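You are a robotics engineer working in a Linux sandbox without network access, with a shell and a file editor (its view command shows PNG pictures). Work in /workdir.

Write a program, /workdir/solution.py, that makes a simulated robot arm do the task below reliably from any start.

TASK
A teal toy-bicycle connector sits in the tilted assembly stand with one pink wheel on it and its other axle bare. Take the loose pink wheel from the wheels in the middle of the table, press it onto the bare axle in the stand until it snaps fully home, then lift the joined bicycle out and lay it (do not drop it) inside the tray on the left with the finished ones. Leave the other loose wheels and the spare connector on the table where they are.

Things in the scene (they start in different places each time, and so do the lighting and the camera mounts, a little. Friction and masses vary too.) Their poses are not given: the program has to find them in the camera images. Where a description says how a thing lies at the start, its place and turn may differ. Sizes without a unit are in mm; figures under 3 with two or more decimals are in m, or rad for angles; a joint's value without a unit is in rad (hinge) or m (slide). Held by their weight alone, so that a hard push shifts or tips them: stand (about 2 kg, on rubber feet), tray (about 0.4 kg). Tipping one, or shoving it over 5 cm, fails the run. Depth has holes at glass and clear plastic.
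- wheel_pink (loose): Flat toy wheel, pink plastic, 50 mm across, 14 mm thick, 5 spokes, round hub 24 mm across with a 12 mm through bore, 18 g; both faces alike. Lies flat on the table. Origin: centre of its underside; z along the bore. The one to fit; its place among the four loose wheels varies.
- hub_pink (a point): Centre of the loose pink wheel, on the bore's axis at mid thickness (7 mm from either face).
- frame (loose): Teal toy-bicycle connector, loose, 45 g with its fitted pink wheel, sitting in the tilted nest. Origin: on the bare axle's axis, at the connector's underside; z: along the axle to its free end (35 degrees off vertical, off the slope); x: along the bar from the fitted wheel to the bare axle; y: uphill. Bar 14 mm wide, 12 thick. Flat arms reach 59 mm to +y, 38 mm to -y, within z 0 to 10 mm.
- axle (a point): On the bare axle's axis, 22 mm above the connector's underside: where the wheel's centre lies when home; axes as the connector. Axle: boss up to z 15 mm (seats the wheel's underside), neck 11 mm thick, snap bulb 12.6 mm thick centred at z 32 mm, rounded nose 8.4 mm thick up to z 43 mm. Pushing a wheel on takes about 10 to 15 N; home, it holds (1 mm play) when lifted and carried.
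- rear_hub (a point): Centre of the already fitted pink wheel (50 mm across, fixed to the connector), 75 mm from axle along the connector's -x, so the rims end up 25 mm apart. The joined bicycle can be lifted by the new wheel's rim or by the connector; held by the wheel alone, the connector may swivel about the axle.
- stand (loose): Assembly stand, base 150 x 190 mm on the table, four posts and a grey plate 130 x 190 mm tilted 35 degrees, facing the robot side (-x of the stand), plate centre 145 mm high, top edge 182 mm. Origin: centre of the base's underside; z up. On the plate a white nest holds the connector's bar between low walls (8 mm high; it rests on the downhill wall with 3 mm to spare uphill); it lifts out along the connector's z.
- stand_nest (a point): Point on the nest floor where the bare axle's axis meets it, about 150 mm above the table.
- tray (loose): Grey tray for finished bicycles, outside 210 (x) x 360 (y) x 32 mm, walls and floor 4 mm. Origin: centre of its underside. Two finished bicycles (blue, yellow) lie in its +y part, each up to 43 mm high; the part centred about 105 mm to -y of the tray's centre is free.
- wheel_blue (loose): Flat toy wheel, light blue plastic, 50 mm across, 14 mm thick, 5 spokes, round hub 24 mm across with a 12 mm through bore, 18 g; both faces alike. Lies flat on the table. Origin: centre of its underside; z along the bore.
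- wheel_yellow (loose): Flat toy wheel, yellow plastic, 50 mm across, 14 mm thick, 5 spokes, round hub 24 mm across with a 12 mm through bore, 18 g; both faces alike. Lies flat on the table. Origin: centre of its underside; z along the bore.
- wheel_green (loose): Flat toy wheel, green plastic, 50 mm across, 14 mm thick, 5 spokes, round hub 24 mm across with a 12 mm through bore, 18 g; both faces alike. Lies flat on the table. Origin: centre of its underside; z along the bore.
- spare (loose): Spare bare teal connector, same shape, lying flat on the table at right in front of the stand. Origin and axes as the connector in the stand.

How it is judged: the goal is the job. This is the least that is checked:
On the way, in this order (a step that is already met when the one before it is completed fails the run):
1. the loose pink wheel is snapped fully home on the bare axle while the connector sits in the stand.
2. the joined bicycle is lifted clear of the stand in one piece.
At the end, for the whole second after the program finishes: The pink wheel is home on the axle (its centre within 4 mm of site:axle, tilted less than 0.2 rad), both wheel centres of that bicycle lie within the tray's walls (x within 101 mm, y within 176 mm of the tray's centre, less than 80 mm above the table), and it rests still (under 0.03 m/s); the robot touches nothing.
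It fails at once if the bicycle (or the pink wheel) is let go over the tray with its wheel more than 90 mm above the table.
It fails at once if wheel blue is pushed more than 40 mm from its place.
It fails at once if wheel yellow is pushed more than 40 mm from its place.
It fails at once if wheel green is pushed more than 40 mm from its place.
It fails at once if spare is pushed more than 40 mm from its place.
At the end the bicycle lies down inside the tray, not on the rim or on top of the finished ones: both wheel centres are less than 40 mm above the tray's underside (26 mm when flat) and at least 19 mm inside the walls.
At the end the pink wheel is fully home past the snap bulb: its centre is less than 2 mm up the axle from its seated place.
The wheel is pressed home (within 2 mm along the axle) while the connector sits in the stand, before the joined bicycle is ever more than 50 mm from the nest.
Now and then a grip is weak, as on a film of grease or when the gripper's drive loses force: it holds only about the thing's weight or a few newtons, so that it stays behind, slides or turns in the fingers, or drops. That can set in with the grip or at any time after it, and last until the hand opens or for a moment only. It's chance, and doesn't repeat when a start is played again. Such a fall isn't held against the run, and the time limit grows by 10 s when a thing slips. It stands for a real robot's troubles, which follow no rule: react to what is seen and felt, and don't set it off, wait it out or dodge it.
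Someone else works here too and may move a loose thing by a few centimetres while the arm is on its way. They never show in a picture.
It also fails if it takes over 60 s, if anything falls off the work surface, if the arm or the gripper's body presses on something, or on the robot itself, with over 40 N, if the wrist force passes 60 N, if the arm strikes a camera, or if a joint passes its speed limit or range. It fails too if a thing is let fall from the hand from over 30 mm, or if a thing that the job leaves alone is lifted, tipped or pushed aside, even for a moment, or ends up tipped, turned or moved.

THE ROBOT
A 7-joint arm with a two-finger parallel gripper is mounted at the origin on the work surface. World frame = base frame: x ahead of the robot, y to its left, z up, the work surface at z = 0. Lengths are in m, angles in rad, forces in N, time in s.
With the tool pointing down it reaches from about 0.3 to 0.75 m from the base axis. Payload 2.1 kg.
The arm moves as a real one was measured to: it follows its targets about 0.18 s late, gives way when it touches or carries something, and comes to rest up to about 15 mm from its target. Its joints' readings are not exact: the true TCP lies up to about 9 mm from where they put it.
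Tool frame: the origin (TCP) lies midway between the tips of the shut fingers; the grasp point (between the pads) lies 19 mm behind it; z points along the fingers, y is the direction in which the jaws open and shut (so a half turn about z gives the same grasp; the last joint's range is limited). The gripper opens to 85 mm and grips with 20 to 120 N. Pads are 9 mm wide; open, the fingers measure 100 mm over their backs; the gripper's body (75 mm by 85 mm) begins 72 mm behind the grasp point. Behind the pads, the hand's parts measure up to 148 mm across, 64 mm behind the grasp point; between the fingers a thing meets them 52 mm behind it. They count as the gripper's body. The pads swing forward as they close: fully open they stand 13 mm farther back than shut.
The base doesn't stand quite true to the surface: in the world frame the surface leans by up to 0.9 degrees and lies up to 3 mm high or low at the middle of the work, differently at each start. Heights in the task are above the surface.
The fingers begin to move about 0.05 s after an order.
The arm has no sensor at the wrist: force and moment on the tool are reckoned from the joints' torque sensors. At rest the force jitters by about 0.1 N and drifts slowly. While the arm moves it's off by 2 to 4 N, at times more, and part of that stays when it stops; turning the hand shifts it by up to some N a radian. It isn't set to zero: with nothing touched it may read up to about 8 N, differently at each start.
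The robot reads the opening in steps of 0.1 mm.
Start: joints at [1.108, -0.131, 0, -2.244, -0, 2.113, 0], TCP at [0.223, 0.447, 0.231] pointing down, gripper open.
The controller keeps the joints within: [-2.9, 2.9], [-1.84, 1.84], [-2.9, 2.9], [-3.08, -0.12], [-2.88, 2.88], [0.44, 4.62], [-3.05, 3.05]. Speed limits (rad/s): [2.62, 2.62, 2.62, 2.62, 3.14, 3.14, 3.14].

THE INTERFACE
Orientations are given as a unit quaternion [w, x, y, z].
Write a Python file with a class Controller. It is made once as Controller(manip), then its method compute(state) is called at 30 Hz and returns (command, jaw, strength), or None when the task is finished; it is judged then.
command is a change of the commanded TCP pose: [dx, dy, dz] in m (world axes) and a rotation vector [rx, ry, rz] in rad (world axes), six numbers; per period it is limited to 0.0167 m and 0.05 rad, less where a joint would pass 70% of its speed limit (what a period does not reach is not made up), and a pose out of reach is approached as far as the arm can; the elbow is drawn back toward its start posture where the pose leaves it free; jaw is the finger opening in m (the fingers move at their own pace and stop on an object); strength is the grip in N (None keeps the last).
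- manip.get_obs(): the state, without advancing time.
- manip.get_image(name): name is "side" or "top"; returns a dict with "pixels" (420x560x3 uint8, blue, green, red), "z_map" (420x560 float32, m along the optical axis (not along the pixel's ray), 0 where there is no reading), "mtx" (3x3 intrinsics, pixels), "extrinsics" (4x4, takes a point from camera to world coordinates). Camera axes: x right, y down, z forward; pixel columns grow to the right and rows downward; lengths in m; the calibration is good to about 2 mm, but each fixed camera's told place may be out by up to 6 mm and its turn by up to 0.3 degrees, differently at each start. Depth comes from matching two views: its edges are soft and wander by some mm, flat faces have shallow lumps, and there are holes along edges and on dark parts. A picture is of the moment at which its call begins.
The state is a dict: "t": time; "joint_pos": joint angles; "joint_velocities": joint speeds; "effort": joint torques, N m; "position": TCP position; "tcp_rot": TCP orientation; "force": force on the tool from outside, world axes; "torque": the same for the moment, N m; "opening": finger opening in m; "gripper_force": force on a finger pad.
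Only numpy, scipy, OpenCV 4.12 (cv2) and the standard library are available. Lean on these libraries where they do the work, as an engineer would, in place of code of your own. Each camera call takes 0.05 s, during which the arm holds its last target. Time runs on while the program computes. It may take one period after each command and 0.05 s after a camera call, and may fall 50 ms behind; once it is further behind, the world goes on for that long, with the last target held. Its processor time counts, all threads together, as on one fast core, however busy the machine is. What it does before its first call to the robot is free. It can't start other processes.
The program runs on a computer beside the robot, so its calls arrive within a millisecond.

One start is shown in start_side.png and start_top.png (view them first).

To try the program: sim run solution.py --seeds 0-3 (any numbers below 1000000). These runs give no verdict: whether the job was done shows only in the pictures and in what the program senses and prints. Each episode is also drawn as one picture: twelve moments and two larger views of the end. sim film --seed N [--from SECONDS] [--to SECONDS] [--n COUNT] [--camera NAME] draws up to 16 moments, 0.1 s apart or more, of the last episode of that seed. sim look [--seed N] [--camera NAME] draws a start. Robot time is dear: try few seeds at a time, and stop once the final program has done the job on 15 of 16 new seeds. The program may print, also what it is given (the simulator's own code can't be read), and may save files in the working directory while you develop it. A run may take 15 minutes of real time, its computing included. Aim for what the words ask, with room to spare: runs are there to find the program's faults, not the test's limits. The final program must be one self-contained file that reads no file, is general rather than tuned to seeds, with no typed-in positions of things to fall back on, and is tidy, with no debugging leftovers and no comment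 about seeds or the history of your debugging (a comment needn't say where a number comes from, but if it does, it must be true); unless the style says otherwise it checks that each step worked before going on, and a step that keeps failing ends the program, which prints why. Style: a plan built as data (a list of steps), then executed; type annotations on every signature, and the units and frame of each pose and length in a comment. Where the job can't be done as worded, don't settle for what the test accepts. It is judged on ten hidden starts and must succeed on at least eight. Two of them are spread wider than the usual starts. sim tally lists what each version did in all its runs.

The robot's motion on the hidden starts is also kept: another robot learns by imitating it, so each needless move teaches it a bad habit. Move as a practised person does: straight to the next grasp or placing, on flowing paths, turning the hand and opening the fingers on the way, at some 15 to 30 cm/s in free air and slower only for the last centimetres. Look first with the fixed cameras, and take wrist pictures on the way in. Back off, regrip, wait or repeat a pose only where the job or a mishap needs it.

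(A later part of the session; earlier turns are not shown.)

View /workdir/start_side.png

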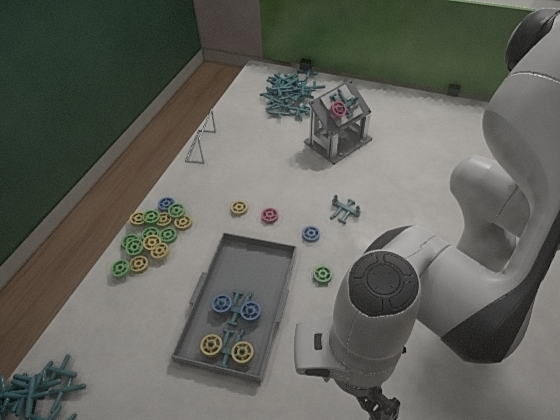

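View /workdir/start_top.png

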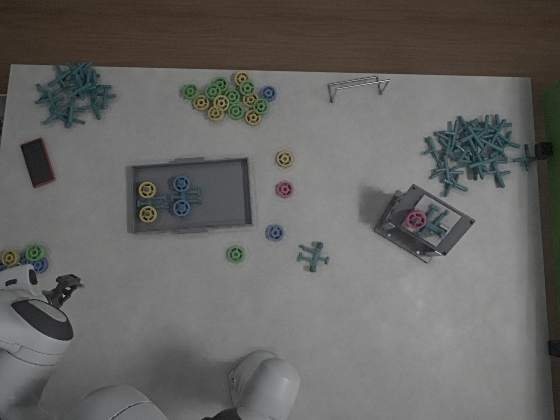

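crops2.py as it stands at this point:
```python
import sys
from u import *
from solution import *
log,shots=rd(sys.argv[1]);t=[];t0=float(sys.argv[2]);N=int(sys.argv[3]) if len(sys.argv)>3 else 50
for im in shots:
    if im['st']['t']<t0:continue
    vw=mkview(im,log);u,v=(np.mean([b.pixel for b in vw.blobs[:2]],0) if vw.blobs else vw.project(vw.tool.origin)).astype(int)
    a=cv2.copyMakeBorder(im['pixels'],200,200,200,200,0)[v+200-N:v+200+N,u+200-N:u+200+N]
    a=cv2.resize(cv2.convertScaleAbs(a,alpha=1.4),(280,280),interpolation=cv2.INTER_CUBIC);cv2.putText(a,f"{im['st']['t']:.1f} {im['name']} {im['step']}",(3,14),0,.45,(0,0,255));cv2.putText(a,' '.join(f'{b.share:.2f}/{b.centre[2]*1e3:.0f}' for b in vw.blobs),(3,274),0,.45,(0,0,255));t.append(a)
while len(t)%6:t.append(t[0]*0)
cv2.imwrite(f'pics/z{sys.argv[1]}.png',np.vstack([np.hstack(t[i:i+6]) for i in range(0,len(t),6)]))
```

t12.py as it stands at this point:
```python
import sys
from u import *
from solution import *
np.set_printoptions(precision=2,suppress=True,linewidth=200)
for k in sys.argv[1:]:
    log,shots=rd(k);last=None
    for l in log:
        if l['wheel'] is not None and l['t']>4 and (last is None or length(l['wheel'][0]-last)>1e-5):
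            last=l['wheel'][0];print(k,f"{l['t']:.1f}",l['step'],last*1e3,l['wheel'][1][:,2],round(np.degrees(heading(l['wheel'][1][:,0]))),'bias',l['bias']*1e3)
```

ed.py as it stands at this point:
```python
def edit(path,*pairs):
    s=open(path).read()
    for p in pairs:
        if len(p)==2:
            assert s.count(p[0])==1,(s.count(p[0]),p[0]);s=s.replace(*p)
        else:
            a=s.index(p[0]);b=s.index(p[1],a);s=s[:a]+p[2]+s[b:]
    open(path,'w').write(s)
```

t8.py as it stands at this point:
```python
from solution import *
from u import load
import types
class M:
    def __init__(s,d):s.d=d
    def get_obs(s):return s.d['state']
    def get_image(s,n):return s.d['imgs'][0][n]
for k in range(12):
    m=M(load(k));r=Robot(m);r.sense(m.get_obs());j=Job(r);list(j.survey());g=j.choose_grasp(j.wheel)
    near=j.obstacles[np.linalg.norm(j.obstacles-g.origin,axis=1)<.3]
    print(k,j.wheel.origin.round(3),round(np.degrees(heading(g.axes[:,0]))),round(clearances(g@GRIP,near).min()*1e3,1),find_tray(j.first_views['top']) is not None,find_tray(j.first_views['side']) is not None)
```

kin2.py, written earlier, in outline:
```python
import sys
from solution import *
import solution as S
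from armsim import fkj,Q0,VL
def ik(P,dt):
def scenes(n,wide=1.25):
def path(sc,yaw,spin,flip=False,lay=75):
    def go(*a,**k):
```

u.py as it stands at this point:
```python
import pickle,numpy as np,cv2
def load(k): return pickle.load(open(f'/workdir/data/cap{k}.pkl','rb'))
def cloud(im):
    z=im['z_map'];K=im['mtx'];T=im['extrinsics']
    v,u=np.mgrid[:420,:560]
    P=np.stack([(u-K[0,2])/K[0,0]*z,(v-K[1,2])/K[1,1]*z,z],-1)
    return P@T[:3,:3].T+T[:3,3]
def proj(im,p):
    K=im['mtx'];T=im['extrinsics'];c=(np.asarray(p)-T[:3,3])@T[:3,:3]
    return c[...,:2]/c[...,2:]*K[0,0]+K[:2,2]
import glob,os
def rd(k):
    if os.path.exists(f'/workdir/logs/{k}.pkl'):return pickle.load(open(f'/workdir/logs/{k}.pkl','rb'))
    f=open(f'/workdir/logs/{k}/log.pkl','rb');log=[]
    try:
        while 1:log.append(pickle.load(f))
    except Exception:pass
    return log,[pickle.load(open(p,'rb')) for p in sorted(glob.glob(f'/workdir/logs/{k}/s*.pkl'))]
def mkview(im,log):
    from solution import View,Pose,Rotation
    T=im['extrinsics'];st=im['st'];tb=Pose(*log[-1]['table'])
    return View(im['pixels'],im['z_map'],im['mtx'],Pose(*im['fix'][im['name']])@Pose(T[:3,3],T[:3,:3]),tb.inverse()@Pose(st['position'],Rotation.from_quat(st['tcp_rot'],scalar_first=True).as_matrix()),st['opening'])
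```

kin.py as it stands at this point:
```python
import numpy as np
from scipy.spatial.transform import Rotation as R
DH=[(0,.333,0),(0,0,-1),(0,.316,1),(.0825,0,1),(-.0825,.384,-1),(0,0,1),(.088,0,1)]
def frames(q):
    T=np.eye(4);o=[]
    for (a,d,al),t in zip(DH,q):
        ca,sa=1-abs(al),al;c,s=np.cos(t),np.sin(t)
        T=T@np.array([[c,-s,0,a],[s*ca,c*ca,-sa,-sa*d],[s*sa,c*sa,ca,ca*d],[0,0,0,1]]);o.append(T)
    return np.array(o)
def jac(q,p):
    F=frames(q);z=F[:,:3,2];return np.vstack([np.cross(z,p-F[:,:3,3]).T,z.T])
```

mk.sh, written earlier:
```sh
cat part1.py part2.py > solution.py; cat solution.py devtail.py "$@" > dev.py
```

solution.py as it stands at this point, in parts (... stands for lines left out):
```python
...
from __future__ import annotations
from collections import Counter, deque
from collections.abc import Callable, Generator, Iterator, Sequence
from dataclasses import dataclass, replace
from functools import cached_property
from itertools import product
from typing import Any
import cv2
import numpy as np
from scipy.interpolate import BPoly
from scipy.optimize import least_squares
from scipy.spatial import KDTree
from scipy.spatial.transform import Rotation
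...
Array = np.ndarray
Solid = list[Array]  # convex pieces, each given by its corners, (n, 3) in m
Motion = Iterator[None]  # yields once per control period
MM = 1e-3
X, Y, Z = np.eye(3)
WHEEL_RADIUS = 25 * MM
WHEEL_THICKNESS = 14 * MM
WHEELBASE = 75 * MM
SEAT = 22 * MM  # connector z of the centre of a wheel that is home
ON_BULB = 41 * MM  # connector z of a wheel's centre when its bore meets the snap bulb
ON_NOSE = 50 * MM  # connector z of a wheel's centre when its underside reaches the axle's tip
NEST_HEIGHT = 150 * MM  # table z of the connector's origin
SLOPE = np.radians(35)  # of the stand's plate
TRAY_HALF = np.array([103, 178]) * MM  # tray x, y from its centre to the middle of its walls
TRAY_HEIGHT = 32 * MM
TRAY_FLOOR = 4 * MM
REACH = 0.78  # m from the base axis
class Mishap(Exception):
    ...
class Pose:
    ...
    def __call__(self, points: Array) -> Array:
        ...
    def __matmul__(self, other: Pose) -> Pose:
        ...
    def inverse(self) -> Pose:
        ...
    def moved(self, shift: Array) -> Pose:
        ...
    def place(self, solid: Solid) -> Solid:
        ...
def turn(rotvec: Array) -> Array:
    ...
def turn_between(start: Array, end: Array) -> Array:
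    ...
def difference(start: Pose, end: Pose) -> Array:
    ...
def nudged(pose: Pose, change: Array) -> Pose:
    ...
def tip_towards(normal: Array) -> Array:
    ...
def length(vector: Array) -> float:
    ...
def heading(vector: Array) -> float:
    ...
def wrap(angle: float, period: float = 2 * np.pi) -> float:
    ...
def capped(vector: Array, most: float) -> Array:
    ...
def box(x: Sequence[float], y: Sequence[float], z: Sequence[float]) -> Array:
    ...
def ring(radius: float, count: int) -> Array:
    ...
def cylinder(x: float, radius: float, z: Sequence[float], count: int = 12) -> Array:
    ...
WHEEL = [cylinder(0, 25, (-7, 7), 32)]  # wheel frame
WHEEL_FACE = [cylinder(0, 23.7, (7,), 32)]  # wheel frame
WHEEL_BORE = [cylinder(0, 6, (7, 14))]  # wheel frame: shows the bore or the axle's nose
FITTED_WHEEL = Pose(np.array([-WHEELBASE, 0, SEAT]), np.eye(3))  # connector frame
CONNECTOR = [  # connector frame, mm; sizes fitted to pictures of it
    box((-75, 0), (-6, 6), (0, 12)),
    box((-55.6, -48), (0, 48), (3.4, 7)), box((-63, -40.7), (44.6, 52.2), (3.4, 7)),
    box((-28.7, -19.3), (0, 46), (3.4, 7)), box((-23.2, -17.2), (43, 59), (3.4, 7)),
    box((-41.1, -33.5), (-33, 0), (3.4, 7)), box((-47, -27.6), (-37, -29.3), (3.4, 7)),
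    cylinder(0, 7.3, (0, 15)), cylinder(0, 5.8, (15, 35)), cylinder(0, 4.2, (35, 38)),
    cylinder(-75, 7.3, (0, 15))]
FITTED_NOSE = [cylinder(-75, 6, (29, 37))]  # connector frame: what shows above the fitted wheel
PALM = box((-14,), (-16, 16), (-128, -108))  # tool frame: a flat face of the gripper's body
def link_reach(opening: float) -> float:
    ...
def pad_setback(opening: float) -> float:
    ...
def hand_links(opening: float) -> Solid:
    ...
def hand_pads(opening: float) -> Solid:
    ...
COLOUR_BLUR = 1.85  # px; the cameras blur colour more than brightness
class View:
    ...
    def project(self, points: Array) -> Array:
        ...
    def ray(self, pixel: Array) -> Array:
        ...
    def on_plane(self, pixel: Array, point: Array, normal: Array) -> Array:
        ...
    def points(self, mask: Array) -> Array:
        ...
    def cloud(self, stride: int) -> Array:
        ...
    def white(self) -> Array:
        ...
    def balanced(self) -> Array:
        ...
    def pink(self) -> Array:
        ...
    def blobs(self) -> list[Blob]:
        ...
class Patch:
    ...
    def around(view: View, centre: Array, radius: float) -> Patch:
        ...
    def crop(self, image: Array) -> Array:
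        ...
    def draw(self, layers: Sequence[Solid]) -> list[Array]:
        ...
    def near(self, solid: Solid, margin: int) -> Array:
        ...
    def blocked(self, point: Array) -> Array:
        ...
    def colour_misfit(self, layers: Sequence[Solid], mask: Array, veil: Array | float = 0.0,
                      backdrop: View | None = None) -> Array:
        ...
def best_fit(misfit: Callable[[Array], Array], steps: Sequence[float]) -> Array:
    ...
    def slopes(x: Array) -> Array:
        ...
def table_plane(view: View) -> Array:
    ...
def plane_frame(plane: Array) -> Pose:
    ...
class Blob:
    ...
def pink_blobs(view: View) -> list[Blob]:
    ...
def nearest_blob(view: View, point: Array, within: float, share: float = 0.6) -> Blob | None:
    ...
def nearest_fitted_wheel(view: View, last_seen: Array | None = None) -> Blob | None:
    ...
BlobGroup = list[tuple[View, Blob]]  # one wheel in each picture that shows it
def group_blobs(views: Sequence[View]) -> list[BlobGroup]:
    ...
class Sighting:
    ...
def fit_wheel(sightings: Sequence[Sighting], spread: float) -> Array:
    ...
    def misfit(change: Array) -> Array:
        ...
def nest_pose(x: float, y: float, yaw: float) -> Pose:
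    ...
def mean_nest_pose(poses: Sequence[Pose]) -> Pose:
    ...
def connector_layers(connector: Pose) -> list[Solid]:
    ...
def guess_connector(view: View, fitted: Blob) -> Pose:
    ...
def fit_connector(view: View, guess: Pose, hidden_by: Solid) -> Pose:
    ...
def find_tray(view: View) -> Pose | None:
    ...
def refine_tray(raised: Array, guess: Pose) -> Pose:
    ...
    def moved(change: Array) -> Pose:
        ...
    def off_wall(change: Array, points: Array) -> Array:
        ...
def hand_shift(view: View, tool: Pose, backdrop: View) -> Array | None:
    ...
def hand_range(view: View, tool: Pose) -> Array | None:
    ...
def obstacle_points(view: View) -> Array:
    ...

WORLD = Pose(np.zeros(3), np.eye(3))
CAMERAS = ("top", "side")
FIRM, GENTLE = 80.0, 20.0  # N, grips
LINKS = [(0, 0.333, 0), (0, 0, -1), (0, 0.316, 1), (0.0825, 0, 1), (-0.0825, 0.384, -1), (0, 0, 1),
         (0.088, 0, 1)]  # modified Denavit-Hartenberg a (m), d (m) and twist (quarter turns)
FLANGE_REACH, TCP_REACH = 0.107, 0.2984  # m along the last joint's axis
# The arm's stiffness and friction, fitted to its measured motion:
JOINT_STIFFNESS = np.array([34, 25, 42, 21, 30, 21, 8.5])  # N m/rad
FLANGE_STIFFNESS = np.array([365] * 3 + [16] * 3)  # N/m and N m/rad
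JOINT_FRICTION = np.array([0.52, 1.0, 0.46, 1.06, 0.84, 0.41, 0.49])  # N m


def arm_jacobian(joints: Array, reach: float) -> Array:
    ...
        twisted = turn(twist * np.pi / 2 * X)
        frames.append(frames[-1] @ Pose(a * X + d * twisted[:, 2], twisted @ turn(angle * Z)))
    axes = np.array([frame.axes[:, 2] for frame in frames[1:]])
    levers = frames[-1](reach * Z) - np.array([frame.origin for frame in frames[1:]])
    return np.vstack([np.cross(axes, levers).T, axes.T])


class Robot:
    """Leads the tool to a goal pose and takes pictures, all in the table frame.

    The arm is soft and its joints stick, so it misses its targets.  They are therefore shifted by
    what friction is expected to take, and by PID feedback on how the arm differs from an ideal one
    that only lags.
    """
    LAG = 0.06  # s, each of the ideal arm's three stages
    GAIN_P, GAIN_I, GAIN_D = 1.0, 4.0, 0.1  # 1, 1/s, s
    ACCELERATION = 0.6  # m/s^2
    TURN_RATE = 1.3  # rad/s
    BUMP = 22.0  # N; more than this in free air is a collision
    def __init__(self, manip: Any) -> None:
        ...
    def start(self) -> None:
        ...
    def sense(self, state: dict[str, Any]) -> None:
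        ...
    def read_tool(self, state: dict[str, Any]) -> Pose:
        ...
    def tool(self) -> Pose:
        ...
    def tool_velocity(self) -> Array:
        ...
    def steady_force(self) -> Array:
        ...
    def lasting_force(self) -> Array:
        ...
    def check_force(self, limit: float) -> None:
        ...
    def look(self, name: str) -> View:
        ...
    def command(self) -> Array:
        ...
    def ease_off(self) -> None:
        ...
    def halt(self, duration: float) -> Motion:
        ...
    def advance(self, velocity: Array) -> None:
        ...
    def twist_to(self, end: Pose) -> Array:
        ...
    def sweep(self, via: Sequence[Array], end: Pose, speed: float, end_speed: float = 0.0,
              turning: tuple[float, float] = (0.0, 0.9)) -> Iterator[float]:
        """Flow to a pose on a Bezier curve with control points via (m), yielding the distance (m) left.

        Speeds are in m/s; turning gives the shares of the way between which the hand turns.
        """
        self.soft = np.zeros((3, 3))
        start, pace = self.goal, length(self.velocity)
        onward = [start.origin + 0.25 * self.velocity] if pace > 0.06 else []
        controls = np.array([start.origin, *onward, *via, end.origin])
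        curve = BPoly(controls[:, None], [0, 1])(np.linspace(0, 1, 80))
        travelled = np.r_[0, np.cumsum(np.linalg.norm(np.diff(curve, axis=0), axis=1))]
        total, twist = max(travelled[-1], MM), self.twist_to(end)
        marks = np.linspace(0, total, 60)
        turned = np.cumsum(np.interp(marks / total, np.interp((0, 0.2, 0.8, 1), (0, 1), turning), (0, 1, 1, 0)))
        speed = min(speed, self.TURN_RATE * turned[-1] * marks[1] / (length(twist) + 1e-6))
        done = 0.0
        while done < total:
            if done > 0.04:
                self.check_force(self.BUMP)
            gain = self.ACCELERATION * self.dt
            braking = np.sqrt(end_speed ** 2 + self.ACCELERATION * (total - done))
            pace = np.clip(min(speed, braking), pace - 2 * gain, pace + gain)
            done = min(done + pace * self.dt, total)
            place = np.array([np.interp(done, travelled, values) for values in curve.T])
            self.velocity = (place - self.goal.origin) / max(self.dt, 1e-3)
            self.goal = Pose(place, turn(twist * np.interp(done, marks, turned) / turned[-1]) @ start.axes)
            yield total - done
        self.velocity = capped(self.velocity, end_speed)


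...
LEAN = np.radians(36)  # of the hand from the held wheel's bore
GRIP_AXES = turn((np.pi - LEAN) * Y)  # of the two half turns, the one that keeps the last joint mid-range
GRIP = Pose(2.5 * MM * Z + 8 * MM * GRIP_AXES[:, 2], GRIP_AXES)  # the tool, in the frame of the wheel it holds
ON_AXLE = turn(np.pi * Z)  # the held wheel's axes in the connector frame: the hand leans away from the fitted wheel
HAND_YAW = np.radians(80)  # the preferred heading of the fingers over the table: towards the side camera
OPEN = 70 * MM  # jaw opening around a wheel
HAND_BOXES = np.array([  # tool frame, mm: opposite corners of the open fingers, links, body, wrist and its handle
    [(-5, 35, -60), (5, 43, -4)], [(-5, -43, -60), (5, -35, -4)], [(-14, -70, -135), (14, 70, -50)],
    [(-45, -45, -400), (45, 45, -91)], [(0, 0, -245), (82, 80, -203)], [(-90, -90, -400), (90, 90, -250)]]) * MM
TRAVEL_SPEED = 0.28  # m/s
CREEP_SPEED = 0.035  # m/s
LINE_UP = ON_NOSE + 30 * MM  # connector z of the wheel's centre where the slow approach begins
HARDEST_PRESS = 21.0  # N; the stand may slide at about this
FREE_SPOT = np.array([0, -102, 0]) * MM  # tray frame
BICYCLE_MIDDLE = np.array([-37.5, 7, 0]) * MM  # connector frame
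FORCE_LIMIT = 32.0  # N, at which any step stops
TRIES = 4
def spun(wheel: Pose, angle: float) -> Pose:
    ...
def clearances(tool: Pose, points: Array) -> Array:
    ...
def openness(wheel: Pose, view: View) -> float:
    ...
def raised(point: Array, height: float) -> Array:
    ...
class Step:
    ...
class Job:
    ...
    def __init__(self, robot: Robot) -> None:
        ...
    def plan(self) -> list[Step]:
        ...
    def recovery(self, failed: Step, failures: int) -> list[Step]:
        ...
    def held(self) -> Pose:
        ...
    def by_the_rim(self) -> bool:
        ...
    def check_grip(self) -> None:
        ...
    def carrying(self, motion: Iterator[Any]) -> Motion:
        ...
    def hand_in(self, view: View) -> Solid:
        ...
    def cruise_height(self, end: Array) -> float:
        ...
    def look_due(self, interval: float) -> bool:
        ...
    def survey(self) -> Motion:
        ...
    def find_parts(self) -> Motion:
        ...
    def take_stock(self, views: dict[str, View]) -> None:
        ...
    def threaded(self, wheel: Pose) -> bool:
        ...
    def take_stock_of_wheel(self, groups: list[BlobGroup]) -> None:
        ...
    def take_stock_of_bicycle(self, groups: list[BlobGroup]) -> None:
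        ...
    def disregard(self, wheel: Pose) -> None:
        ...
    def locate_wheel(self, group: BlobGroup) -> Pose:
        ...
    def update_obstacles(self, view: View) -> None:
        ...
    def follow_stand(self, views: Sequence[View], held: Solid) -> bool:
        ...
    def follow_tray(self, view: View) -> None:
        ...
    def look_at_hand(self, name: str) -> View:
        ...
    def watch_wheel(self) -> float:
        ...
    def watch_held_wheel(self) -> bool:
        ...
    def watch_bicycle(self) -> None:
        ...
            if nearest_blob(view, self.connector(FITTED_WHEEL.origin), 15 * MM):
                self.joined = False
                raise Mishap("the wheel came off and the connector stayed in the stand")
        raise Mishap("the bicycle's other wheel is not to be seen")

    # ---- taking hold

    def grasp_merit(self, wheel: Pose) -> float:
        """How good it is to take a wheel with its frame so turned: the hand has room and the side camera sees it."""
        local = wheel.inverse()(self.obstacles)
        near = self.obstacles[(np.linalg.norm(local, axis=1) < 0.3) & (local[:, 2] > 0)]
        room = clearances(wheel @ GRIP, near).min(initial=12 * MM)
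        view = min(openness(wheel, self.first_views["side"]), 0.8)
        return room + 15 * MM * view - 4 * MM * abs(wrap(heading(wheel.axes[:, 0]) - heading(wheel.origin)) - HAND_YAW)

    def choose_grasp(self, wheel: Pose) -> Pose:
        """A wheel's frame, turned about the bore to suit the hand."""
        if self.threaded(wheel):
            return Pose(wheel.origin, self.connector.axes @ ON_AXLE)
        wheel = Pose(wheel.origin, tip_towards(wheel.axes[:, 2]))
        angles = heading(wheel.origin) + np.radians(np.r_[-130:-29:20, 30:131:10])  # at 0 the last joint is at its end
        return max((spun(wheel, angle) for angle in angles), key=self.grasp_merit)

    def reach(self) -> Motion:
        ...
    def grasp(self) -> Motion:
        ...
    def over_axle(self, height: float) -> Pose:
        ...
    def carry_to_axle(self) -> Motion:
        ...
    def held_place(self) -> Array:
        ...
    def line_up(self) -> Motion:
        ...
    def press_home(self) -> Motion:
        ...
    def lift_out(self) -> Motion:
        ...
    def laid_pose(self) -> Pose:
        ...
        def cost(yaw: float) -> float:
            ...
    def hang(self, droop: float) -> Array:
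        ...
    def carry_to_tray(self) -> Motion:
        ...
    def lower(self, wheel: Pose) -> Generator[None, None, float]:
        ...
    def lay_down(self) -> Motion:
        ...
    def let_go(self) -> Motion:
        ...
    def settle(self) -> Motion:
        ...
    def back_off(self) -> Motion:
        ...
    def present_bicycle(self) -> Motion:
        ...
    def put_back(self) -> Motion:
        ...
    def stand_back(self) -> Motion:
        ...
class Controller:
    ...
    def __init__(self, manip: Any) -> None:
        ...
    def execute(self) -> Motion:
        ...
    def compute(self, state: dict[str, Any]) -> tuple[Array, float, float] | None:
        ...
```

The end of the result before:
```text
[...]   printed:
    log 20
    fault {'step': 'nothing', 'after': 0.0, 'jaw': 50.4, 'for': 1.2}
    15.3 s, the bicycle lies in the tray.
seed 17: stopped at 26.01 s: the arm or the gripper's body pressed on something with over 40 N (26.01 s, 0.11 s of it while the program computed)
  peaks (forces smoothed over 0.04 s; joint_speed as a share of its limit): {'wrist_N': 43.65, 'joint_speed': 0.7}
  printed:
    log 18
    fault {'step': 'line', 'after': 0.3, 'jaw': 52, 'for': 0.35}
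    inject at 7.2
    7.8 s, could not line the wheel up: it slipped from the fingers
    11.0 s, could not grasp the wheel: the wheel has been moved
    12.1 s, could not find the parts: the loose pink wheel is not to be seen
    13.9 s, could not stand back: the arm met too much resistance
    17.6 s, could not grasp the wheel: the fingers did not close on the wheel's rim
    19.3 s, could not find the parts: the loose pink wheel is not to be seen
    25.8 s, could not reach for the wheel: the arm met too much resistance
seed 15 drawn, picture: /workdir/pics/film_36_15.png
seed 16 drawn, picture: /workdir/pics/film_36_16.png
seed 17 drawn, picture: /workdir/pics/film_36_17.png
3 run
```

```bash
cd /workdir && export OPENBLAS_NUM_THREADS=1 && python3 crops2.py 18 6.9 60; python3 crops2.py 19 9; python3 t12.py 18 19
```

View /workdir/pics/film_36_17.png

View /workdir/pics/z18.png

View /workdir/pics/z19.png

```text
18 4.0 grasp the wheel [470.81  58.44   7.  ] [0. 0. 1.] 86 bias [-0.86  8.65  3.76]
18 8.6 find the parts [ 220.76 -277.91   26.25] [0. 0. 1.] 0 bias [ 1.1   2.78 -0.34]
18 9.9 reach for the wheel [ 154.82 -231.68   26.25] [0. 0. 1.] -6 bias [-1.92  0.72  2.4 ]
18 10.2 reach for the wheel [ 145.42 -225.62   26.25] [0. 0. 1.] -7 bias [-2.14  0.7   2.44]
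18 11.0 grasp the wheel [ 138.09 -211.82   26.25] [0. 0. 1.] -7 bias [ 0.6  -1.33  2.39]
18 15.0 find the parts [ 144.78 -226.02   31.42] [0. 0. 1.] 0 bias [ 0.6  -1.33  2.39]
18 15.9 reach for the wheel [ 139.62 -214.65   31.42] [0. 0. 1.] 73 bias [ 0.6  -1.33  2.39]
18 16.1 reach for the wheel [ 139.66 -214.54   31.42] [0. 0. 1.] 73 bias [0.65 0.01 3.8 ]
18 16.4 reach for the wheel [ 139.78 -214.32   31.42] [0. 0. 1.] 73 bias [0.61 0.95 3.99]
18 16.7 grasp the wheel [ 139.65 -214.39   31.42] [0. 0. 1.] 73 bias [0.26 0.6  3.43]
18 23.4 find the parts [  87.23 -310.93    7.  ] [0. 0. 1.] 0 bias [0.26 0.6  3.43]
19 4.0 grasp the wheel [502.4  -46.45   7.  ] [0. 0. 1.] 74 bias [-0.53  5.65  4.61]
19 11.2 find the parts [ 622.99 -224.11  165.11] [-0.5   0.27  0.82] -119 bias [-3.52  3.55  7.38]
19 12.3 reach for the wheel [ 622.38 -231.36  167.16] [-0.5   0.27  0.82] 61 bias [-0.97  7.54  6.15]
19 12.6 reach for the wheel [ 622.27 -231.16  167.03] [-0.5   0.27  0.82] 61 bias [-0.14  7.31  6.06]
19 12.9 reach for the wheel [ 622.39 -231.13  167.09] [-0.5   0.27  0.82] 61 bias [-0.26  6.95  6.45]
19 13.2 grasp the wheel [ 622.45 -231.53  167.26] [-0.5   0.27  0.82] 61 bias [-0.5   6.81  5.78]
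19 19.4 find the parts [558.85 334.19  26.  ] [0. 0. 1.] 0 bias [-3.54  9.1   6.81]
```

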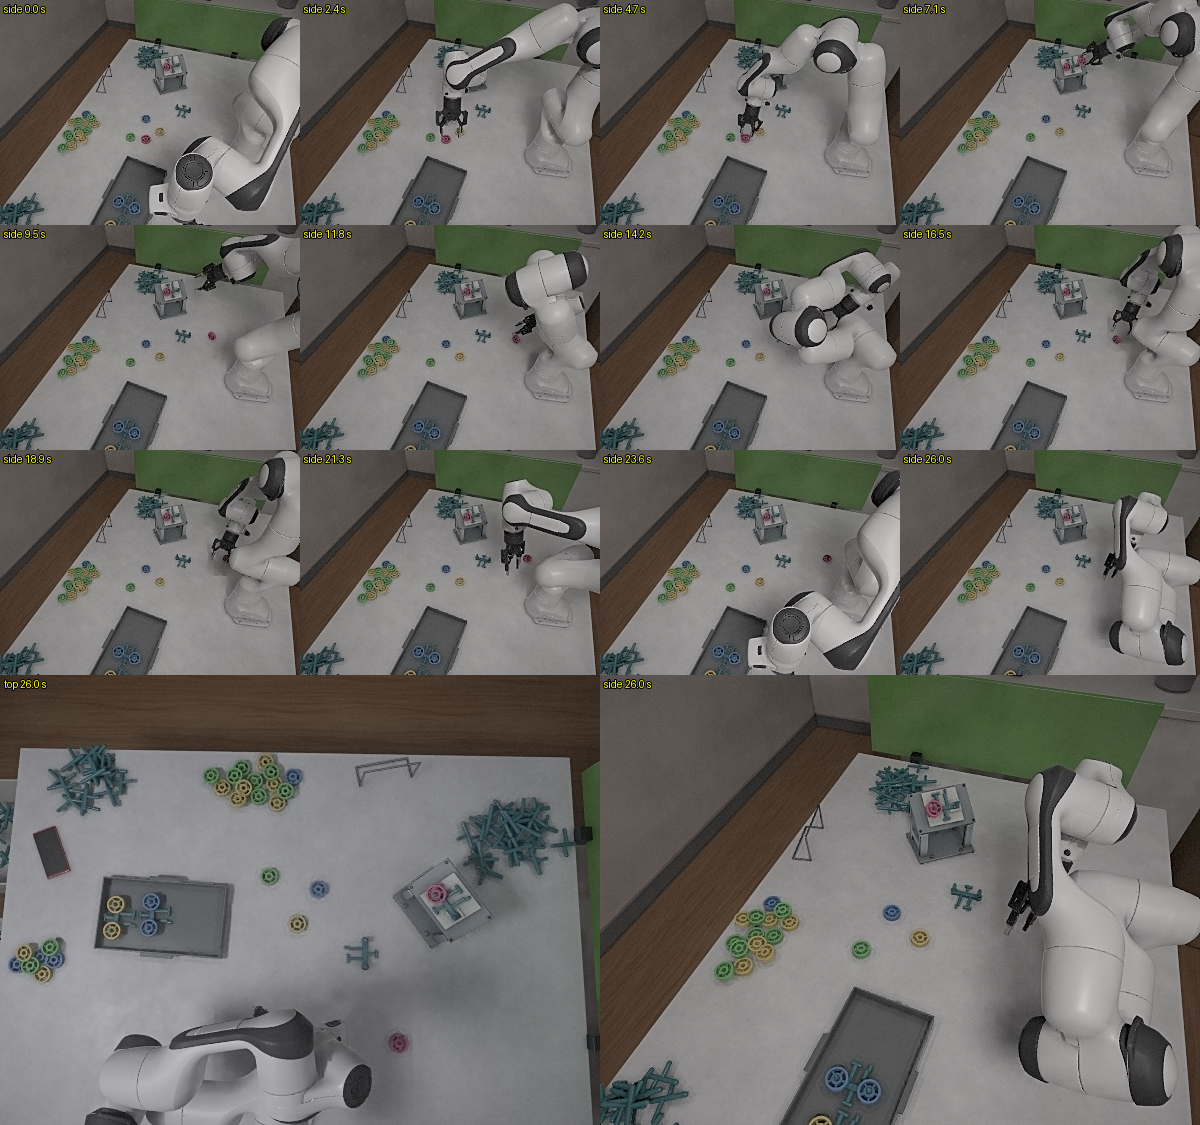

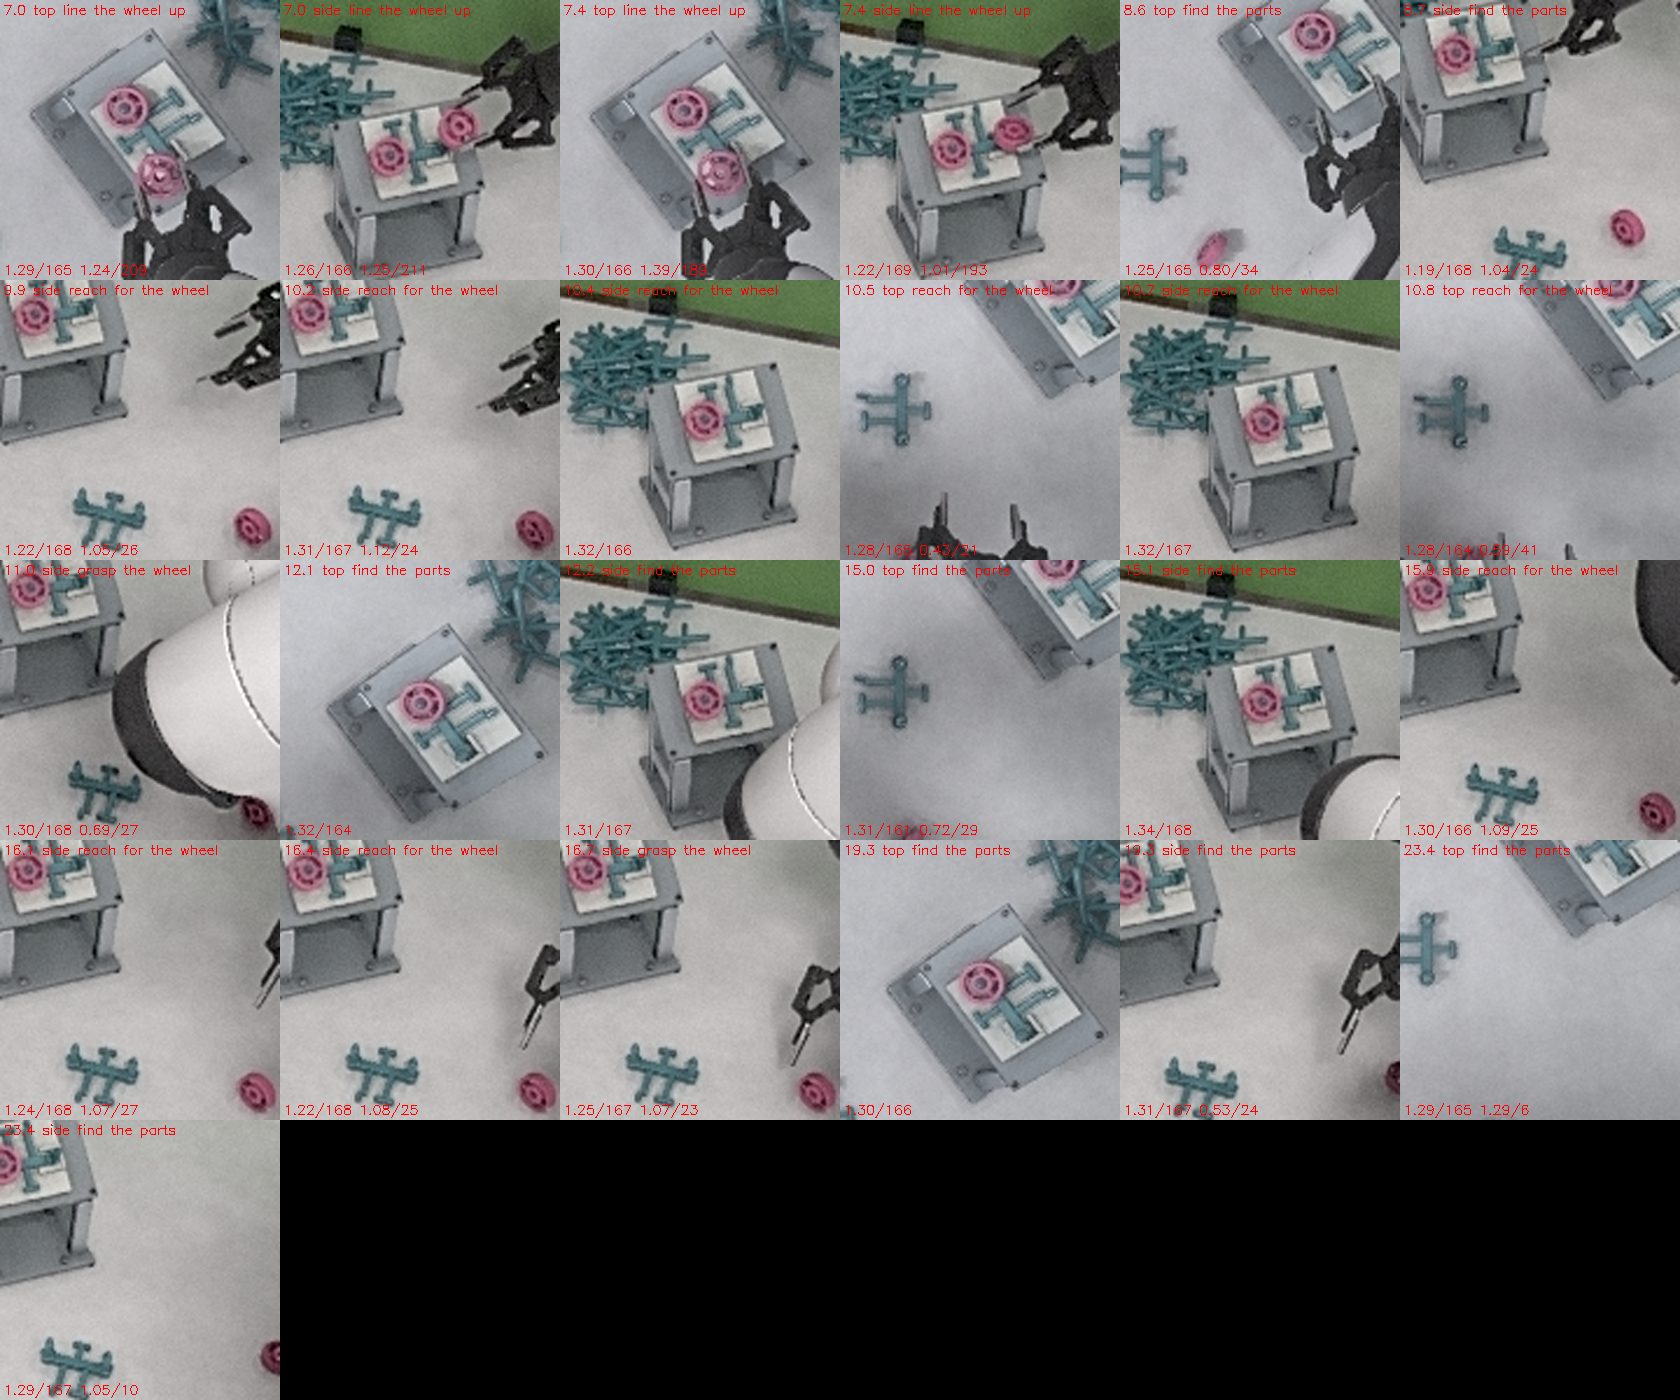

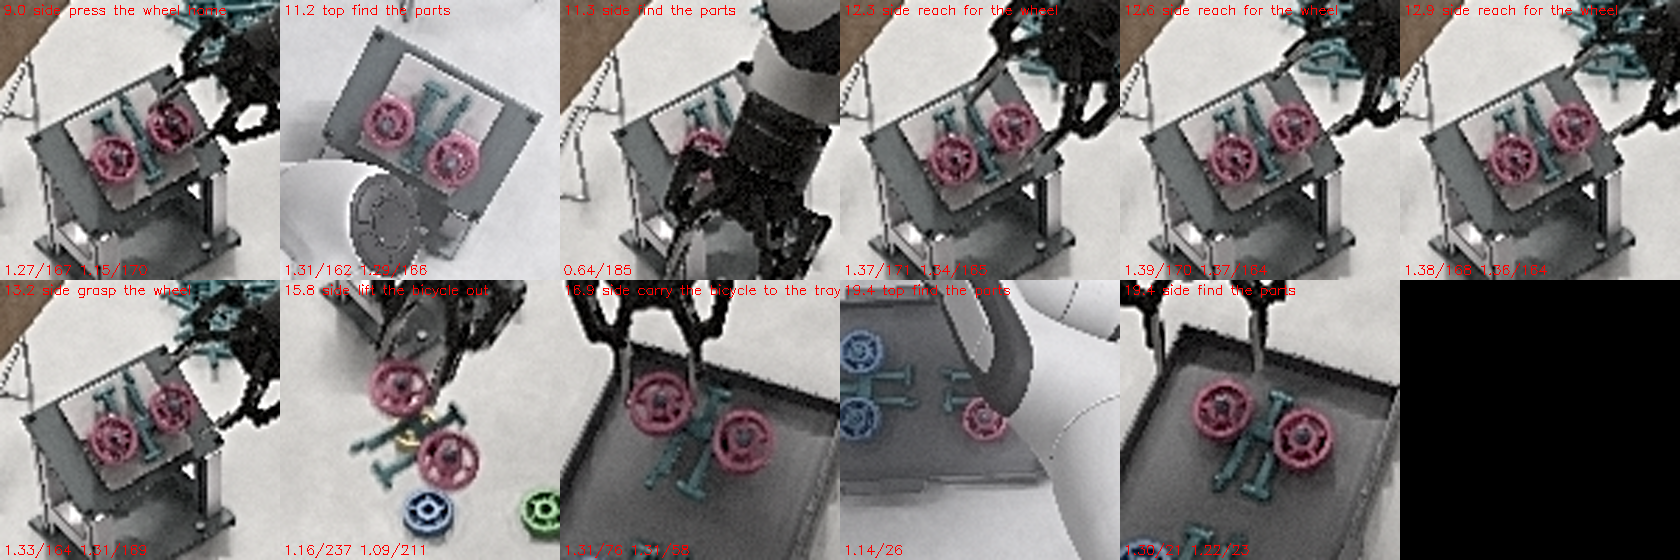

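```bash
cd /workdir && export OPENBLAS_NUM_THREADS=1 && python3 - <<'E'
from ed import edit
edit('part2.py',
("        travelled = np.r_[0,","        curve = skirt_base(curve)\n        travelled = np.r_[0,"),
("class Robot:",'''def skirt_base(path: Array) -> Array:
    """A path (m) bent outwards where, between its ends, it would fold the arm onto itself."""
    radii = np.hypot(path[:, 0], path[:, 1])
    ramp = np.linspace(0, 0.4, len(path))
    least = np.minimum(np.minimum(radii[0] + ramp, radii[-1] + ramp[::-1]), ELBOW_ROOM)
    stretch = np.maximum(least / radii, 1)
    return path * np.c_[stretch, stretch, np.ones(len(path))]


class Robot:'''),
("# The arm's stiffness and friction","ELBOW_ROOM = 0.36  # m from the base axis, within which the hand comes near the arm\n# The arm's stiffness and friction"),
("    def grasp_merit(","    def choose_grasp",'''    def grasp_merit(self, wheel: Pose) -> float:
        """How good it is to take a wheel with its frame so turned, reckoned as room (m) for the hand."""
        tool, local = wheel @ GRIP, wheel.inverse()(self.obstacles)
        near = self.obstacles[(np.linalg.norm(local, axis=1) < 0.3) & (local[:, 2] > 0)]
        room = clearances(tool, near).min(initial=12 * MM)
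        view = min(openness(wheel, self.first_views["side"]), 0.8)
        wrist = length(tool(-TCP_REACH * Z)[:2])
        strain = abs(wrist - np.clip(wrist, ELBOW_ROOM + 0.03, REACH - 0.06))
        detour = abs(wrap(heading(wheel.axes[:, 0]) - heading(wheel.origin)) - HAND_YAW)
        return room + 15 * MM * view - 0.5 * strain - 4 * MM * detour

'''),
("30:131:10]","30:151:10]"),
)
E
sh mk.sh; python3 t8.py; cat > k6.py <<'E'
# offline: recovery paths to wheels anywhere, in the kinematic model
from kin2 import *
from u import load
from kin import frames
exec(open('t8.py').read().split('for k')[0])
m=M(load(3));r=Robot(m);r.sense(m.get_obs());j=Job(r);list(j.survey());r.check_force=lambda l:None;r.dt=1/15
j.look_due=lambda i:False;j.check_grip=lambda:None;print(j.connector.origin)
P=[]
def run(g):
    for _ in g:P.append(r.goal)
    r.joints=ik(P,r.dt)[-1];r.reading=r.goal;r.velocity=np.zeros(3)
run(j.reach());run(j.carry_to_axle());P0=list(P)
for xy in [(.14,-.21),(.09,-.31),(.3,-.2),(.25,0),(.3,-.45),(.33,-.6),(.72,-.1),(.7,.1),(.2,-.5),(0,-.4),(.3,.1)]:
  for via_home in(0,1):
    P[:]=P0;r.goal=P[-1];run(())
    if via_home:run(j.stand_back())
    j.wheel=Pose(np.r_[xy,.007],np.eye(3));run(j.reach());n=len(P);yaw=np.degrees(wrap(heading(j.wheel.axes[:,0])-heading(j.wheel.origin)));run(j.carry_to_axle());q=ik(P,r.dt)[len(P0):]
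    wr=min(length(p(-.298*Z)[:2]) for p in P[len(P0):]);cl=min(clearances(p,j.obstacles[j.obstacles[:,2]>.05]).min() for p in P[len(P0)+5:-8])
    print(xy,via_home,'yaw',round(yaw),'margins',np.minimum(q-LO,HI-q).min(0),'speed',(abs(np.diff(q,axis=0))*15/VL).max().round(2),'wrist r',round(wr,2),'clear',round(cl*1e3),'T',round(len(q)/15,1))
E
python3 k6.py
```

```text
0 [0.429 0.034 0.007] 85 18.1 True True
1 [ 0.484 -0.001  0.007] 80 17.2 True False
2 [ 0.481 -0.127  0.007] 65 31.6 True True
3 [0.435 0.044 0.007] 86 31.6 True True
4 [0.645 0.061 0.007] 85 18.7 True True
5 [0.524 0.039 0.007] 54 27.4 True False
6 [ 0.543 -0.114  0.007] 58 21.3 True True
7 [ 0.512 -0.109  0.007] 68 17.7 True True
8 [0.422 0.04  0.007] 85 20.8 True True
9 [ 0.469 -0.08   0.007] 60 26.9 True True
10 [0.492 0.089 0.007] 90 28.4 True True
11 [0.443 0.068 0.007] 89 40.3 True True
[ 0.48 -0.43  0.15]
(0.14, -0.21) 0 yaw 140 margins [ 1.81  1.31  2.42  0.35  1.91  1.06  2.7 ] speed 0.3 wrist r 0.4 clear 103 T 4.6
(0.14, -0.21) 1 yaw 140 margins [ 1.82  1.12  2.12  0.35  1.91  1.08  2.4 ] speed 0.32 wrist r 0.35 clear 91 T 10.1
(0.09, -0.31) 0 yaw 100 margins [ 1.56  1.31  2.38  0.35  1.91  1.06  2.36] speed 0.37 wrist r 0.39 clear 104 T 4.6
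(0.09, -0.31) 1 yaw 100 margins [ 1.54  1.12  2.12  0.29  1.91  1.08  2.2 ] speed 0.37 wrist r 0.34 clear 91 T 10.5
(0.3, -0.2) 0 yaw 90 margins [ 1.89  1.31  2.42  0.37  1.91  1.07  2.32] speed 0.43 wrist r 0.4 clear 95 T 4.1
(0.3, -0.2) 1 yaw 90 margins [ 1.87  1.12  2.12  0.3   1.91  1.08  2.2 ] speed 0.42 wrist r 0.35 clear 91 T 9.7
(0.25, 0) 0 yaw 140 margins [ 1.91  1.31  2.42  0.34  1.91  1.07  2.73] speed 0.31 wrist r 0.4 clear 92 T 5.3
(0.25, 0) 1 yaw 140 margins [ 1.93  1.12  2.12  0.34  1.91  1.08  2.4 ] speed 0.32 wrist r 0.35 clear 91 T 9.2
(0.3, -0.45) 0 yaw 80 margins [ 1.76  1.31  2.38  0.84  1.8   1.06  2.21] speed 0.3 wrist r 0.54 clear 97 T 3.6
(0.3, -0.45) 1 yaw 80 margins [ 1.64  1.12  2.12  0.3   1.86  1.08  2.1 ] speed 0.32 wrist r 0.34 clear 91 T 10.1
(0.33, -0.6) 0 yaw 80 margins [ 1.66  1.03  2.38  1.35  1.83  1.02  2.02] speed 0.33 wrist r 0.66 clear 99 T 3.9
(0.33, -0.6) 1 yaw 80 margins [ 1.55  1.05  2.12  0.32  1.91  1.08  1.99] speed 0.34 wrist r 0.35 clear 91 T 10.5
(0.72, -0.1) 0 yaw 80 margins [ 1.84  0.94  2.42  1.14  1.91  1.07  1.89] speed 0.28 wrist r 0.61 clear 34 T 5.1
(0.72, -0.1) 1 yaw 80 margins [ 1.82  0.94  2.12  0.4   1.91  1.08  1.87] speed 0.32 wrist r 0.35 clear 34 T 10.0
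(0.7, 0.1) 0 yaw 80 margins [ 1.88  1.    2.42  0.95  1.91  1.08  1.89] speed 0.24 wrist r 0.56 clear 54 T 6.1
(0.7, 0.1) 1 yaw 80 margins [ 1.88  1.    2.12  0.4   1.91  1.08  1.88] speed 0.32 wrist r 0.35 clear 54 T 10.1
(0.2, -0.5) 0 yaw 80 margins [ 1.64  1.31  2.34  0.83  1.79  1.05  2.19] speed 0.27 wrist r 0.54 clear 102 T 4.1
(0.2, -0.5) 1 yaw 80 margins [ 1.52  1.12  2.12  0.27  1.84  1.08  2.09] speed 0.34 wrist r 0.34 clear 91 T 10.7
(0, -0.4) 0 yaw 80 margins [ 1.36  1.31  2.33  0.37  1.78  1.06  2.12] speed 0.36 wrist r 0.4 clear 104 T 5.1
(0, -0.4) 1 yaw 80 margins [ 1.32  1.07  2.12  0.13  1.79  1.08  1.93] speed 0.41 wrist r 0.3 clear 91 T 11.5
(0.3, 0.1) 0 yaw 110 margins [ 1.93  1.31  2.42  0.39  1.91  1.07  2.48] speed 0.33 wrist r 0.41 clear 88 T 5.9
(0.3, 0.1) 1 yaw 110 margins [ 1.95  1.12  2.12  0.39  1.91  1.08  2.4 ] speed 0.33 wrist r 0.35 clear 88 T 9.3
```

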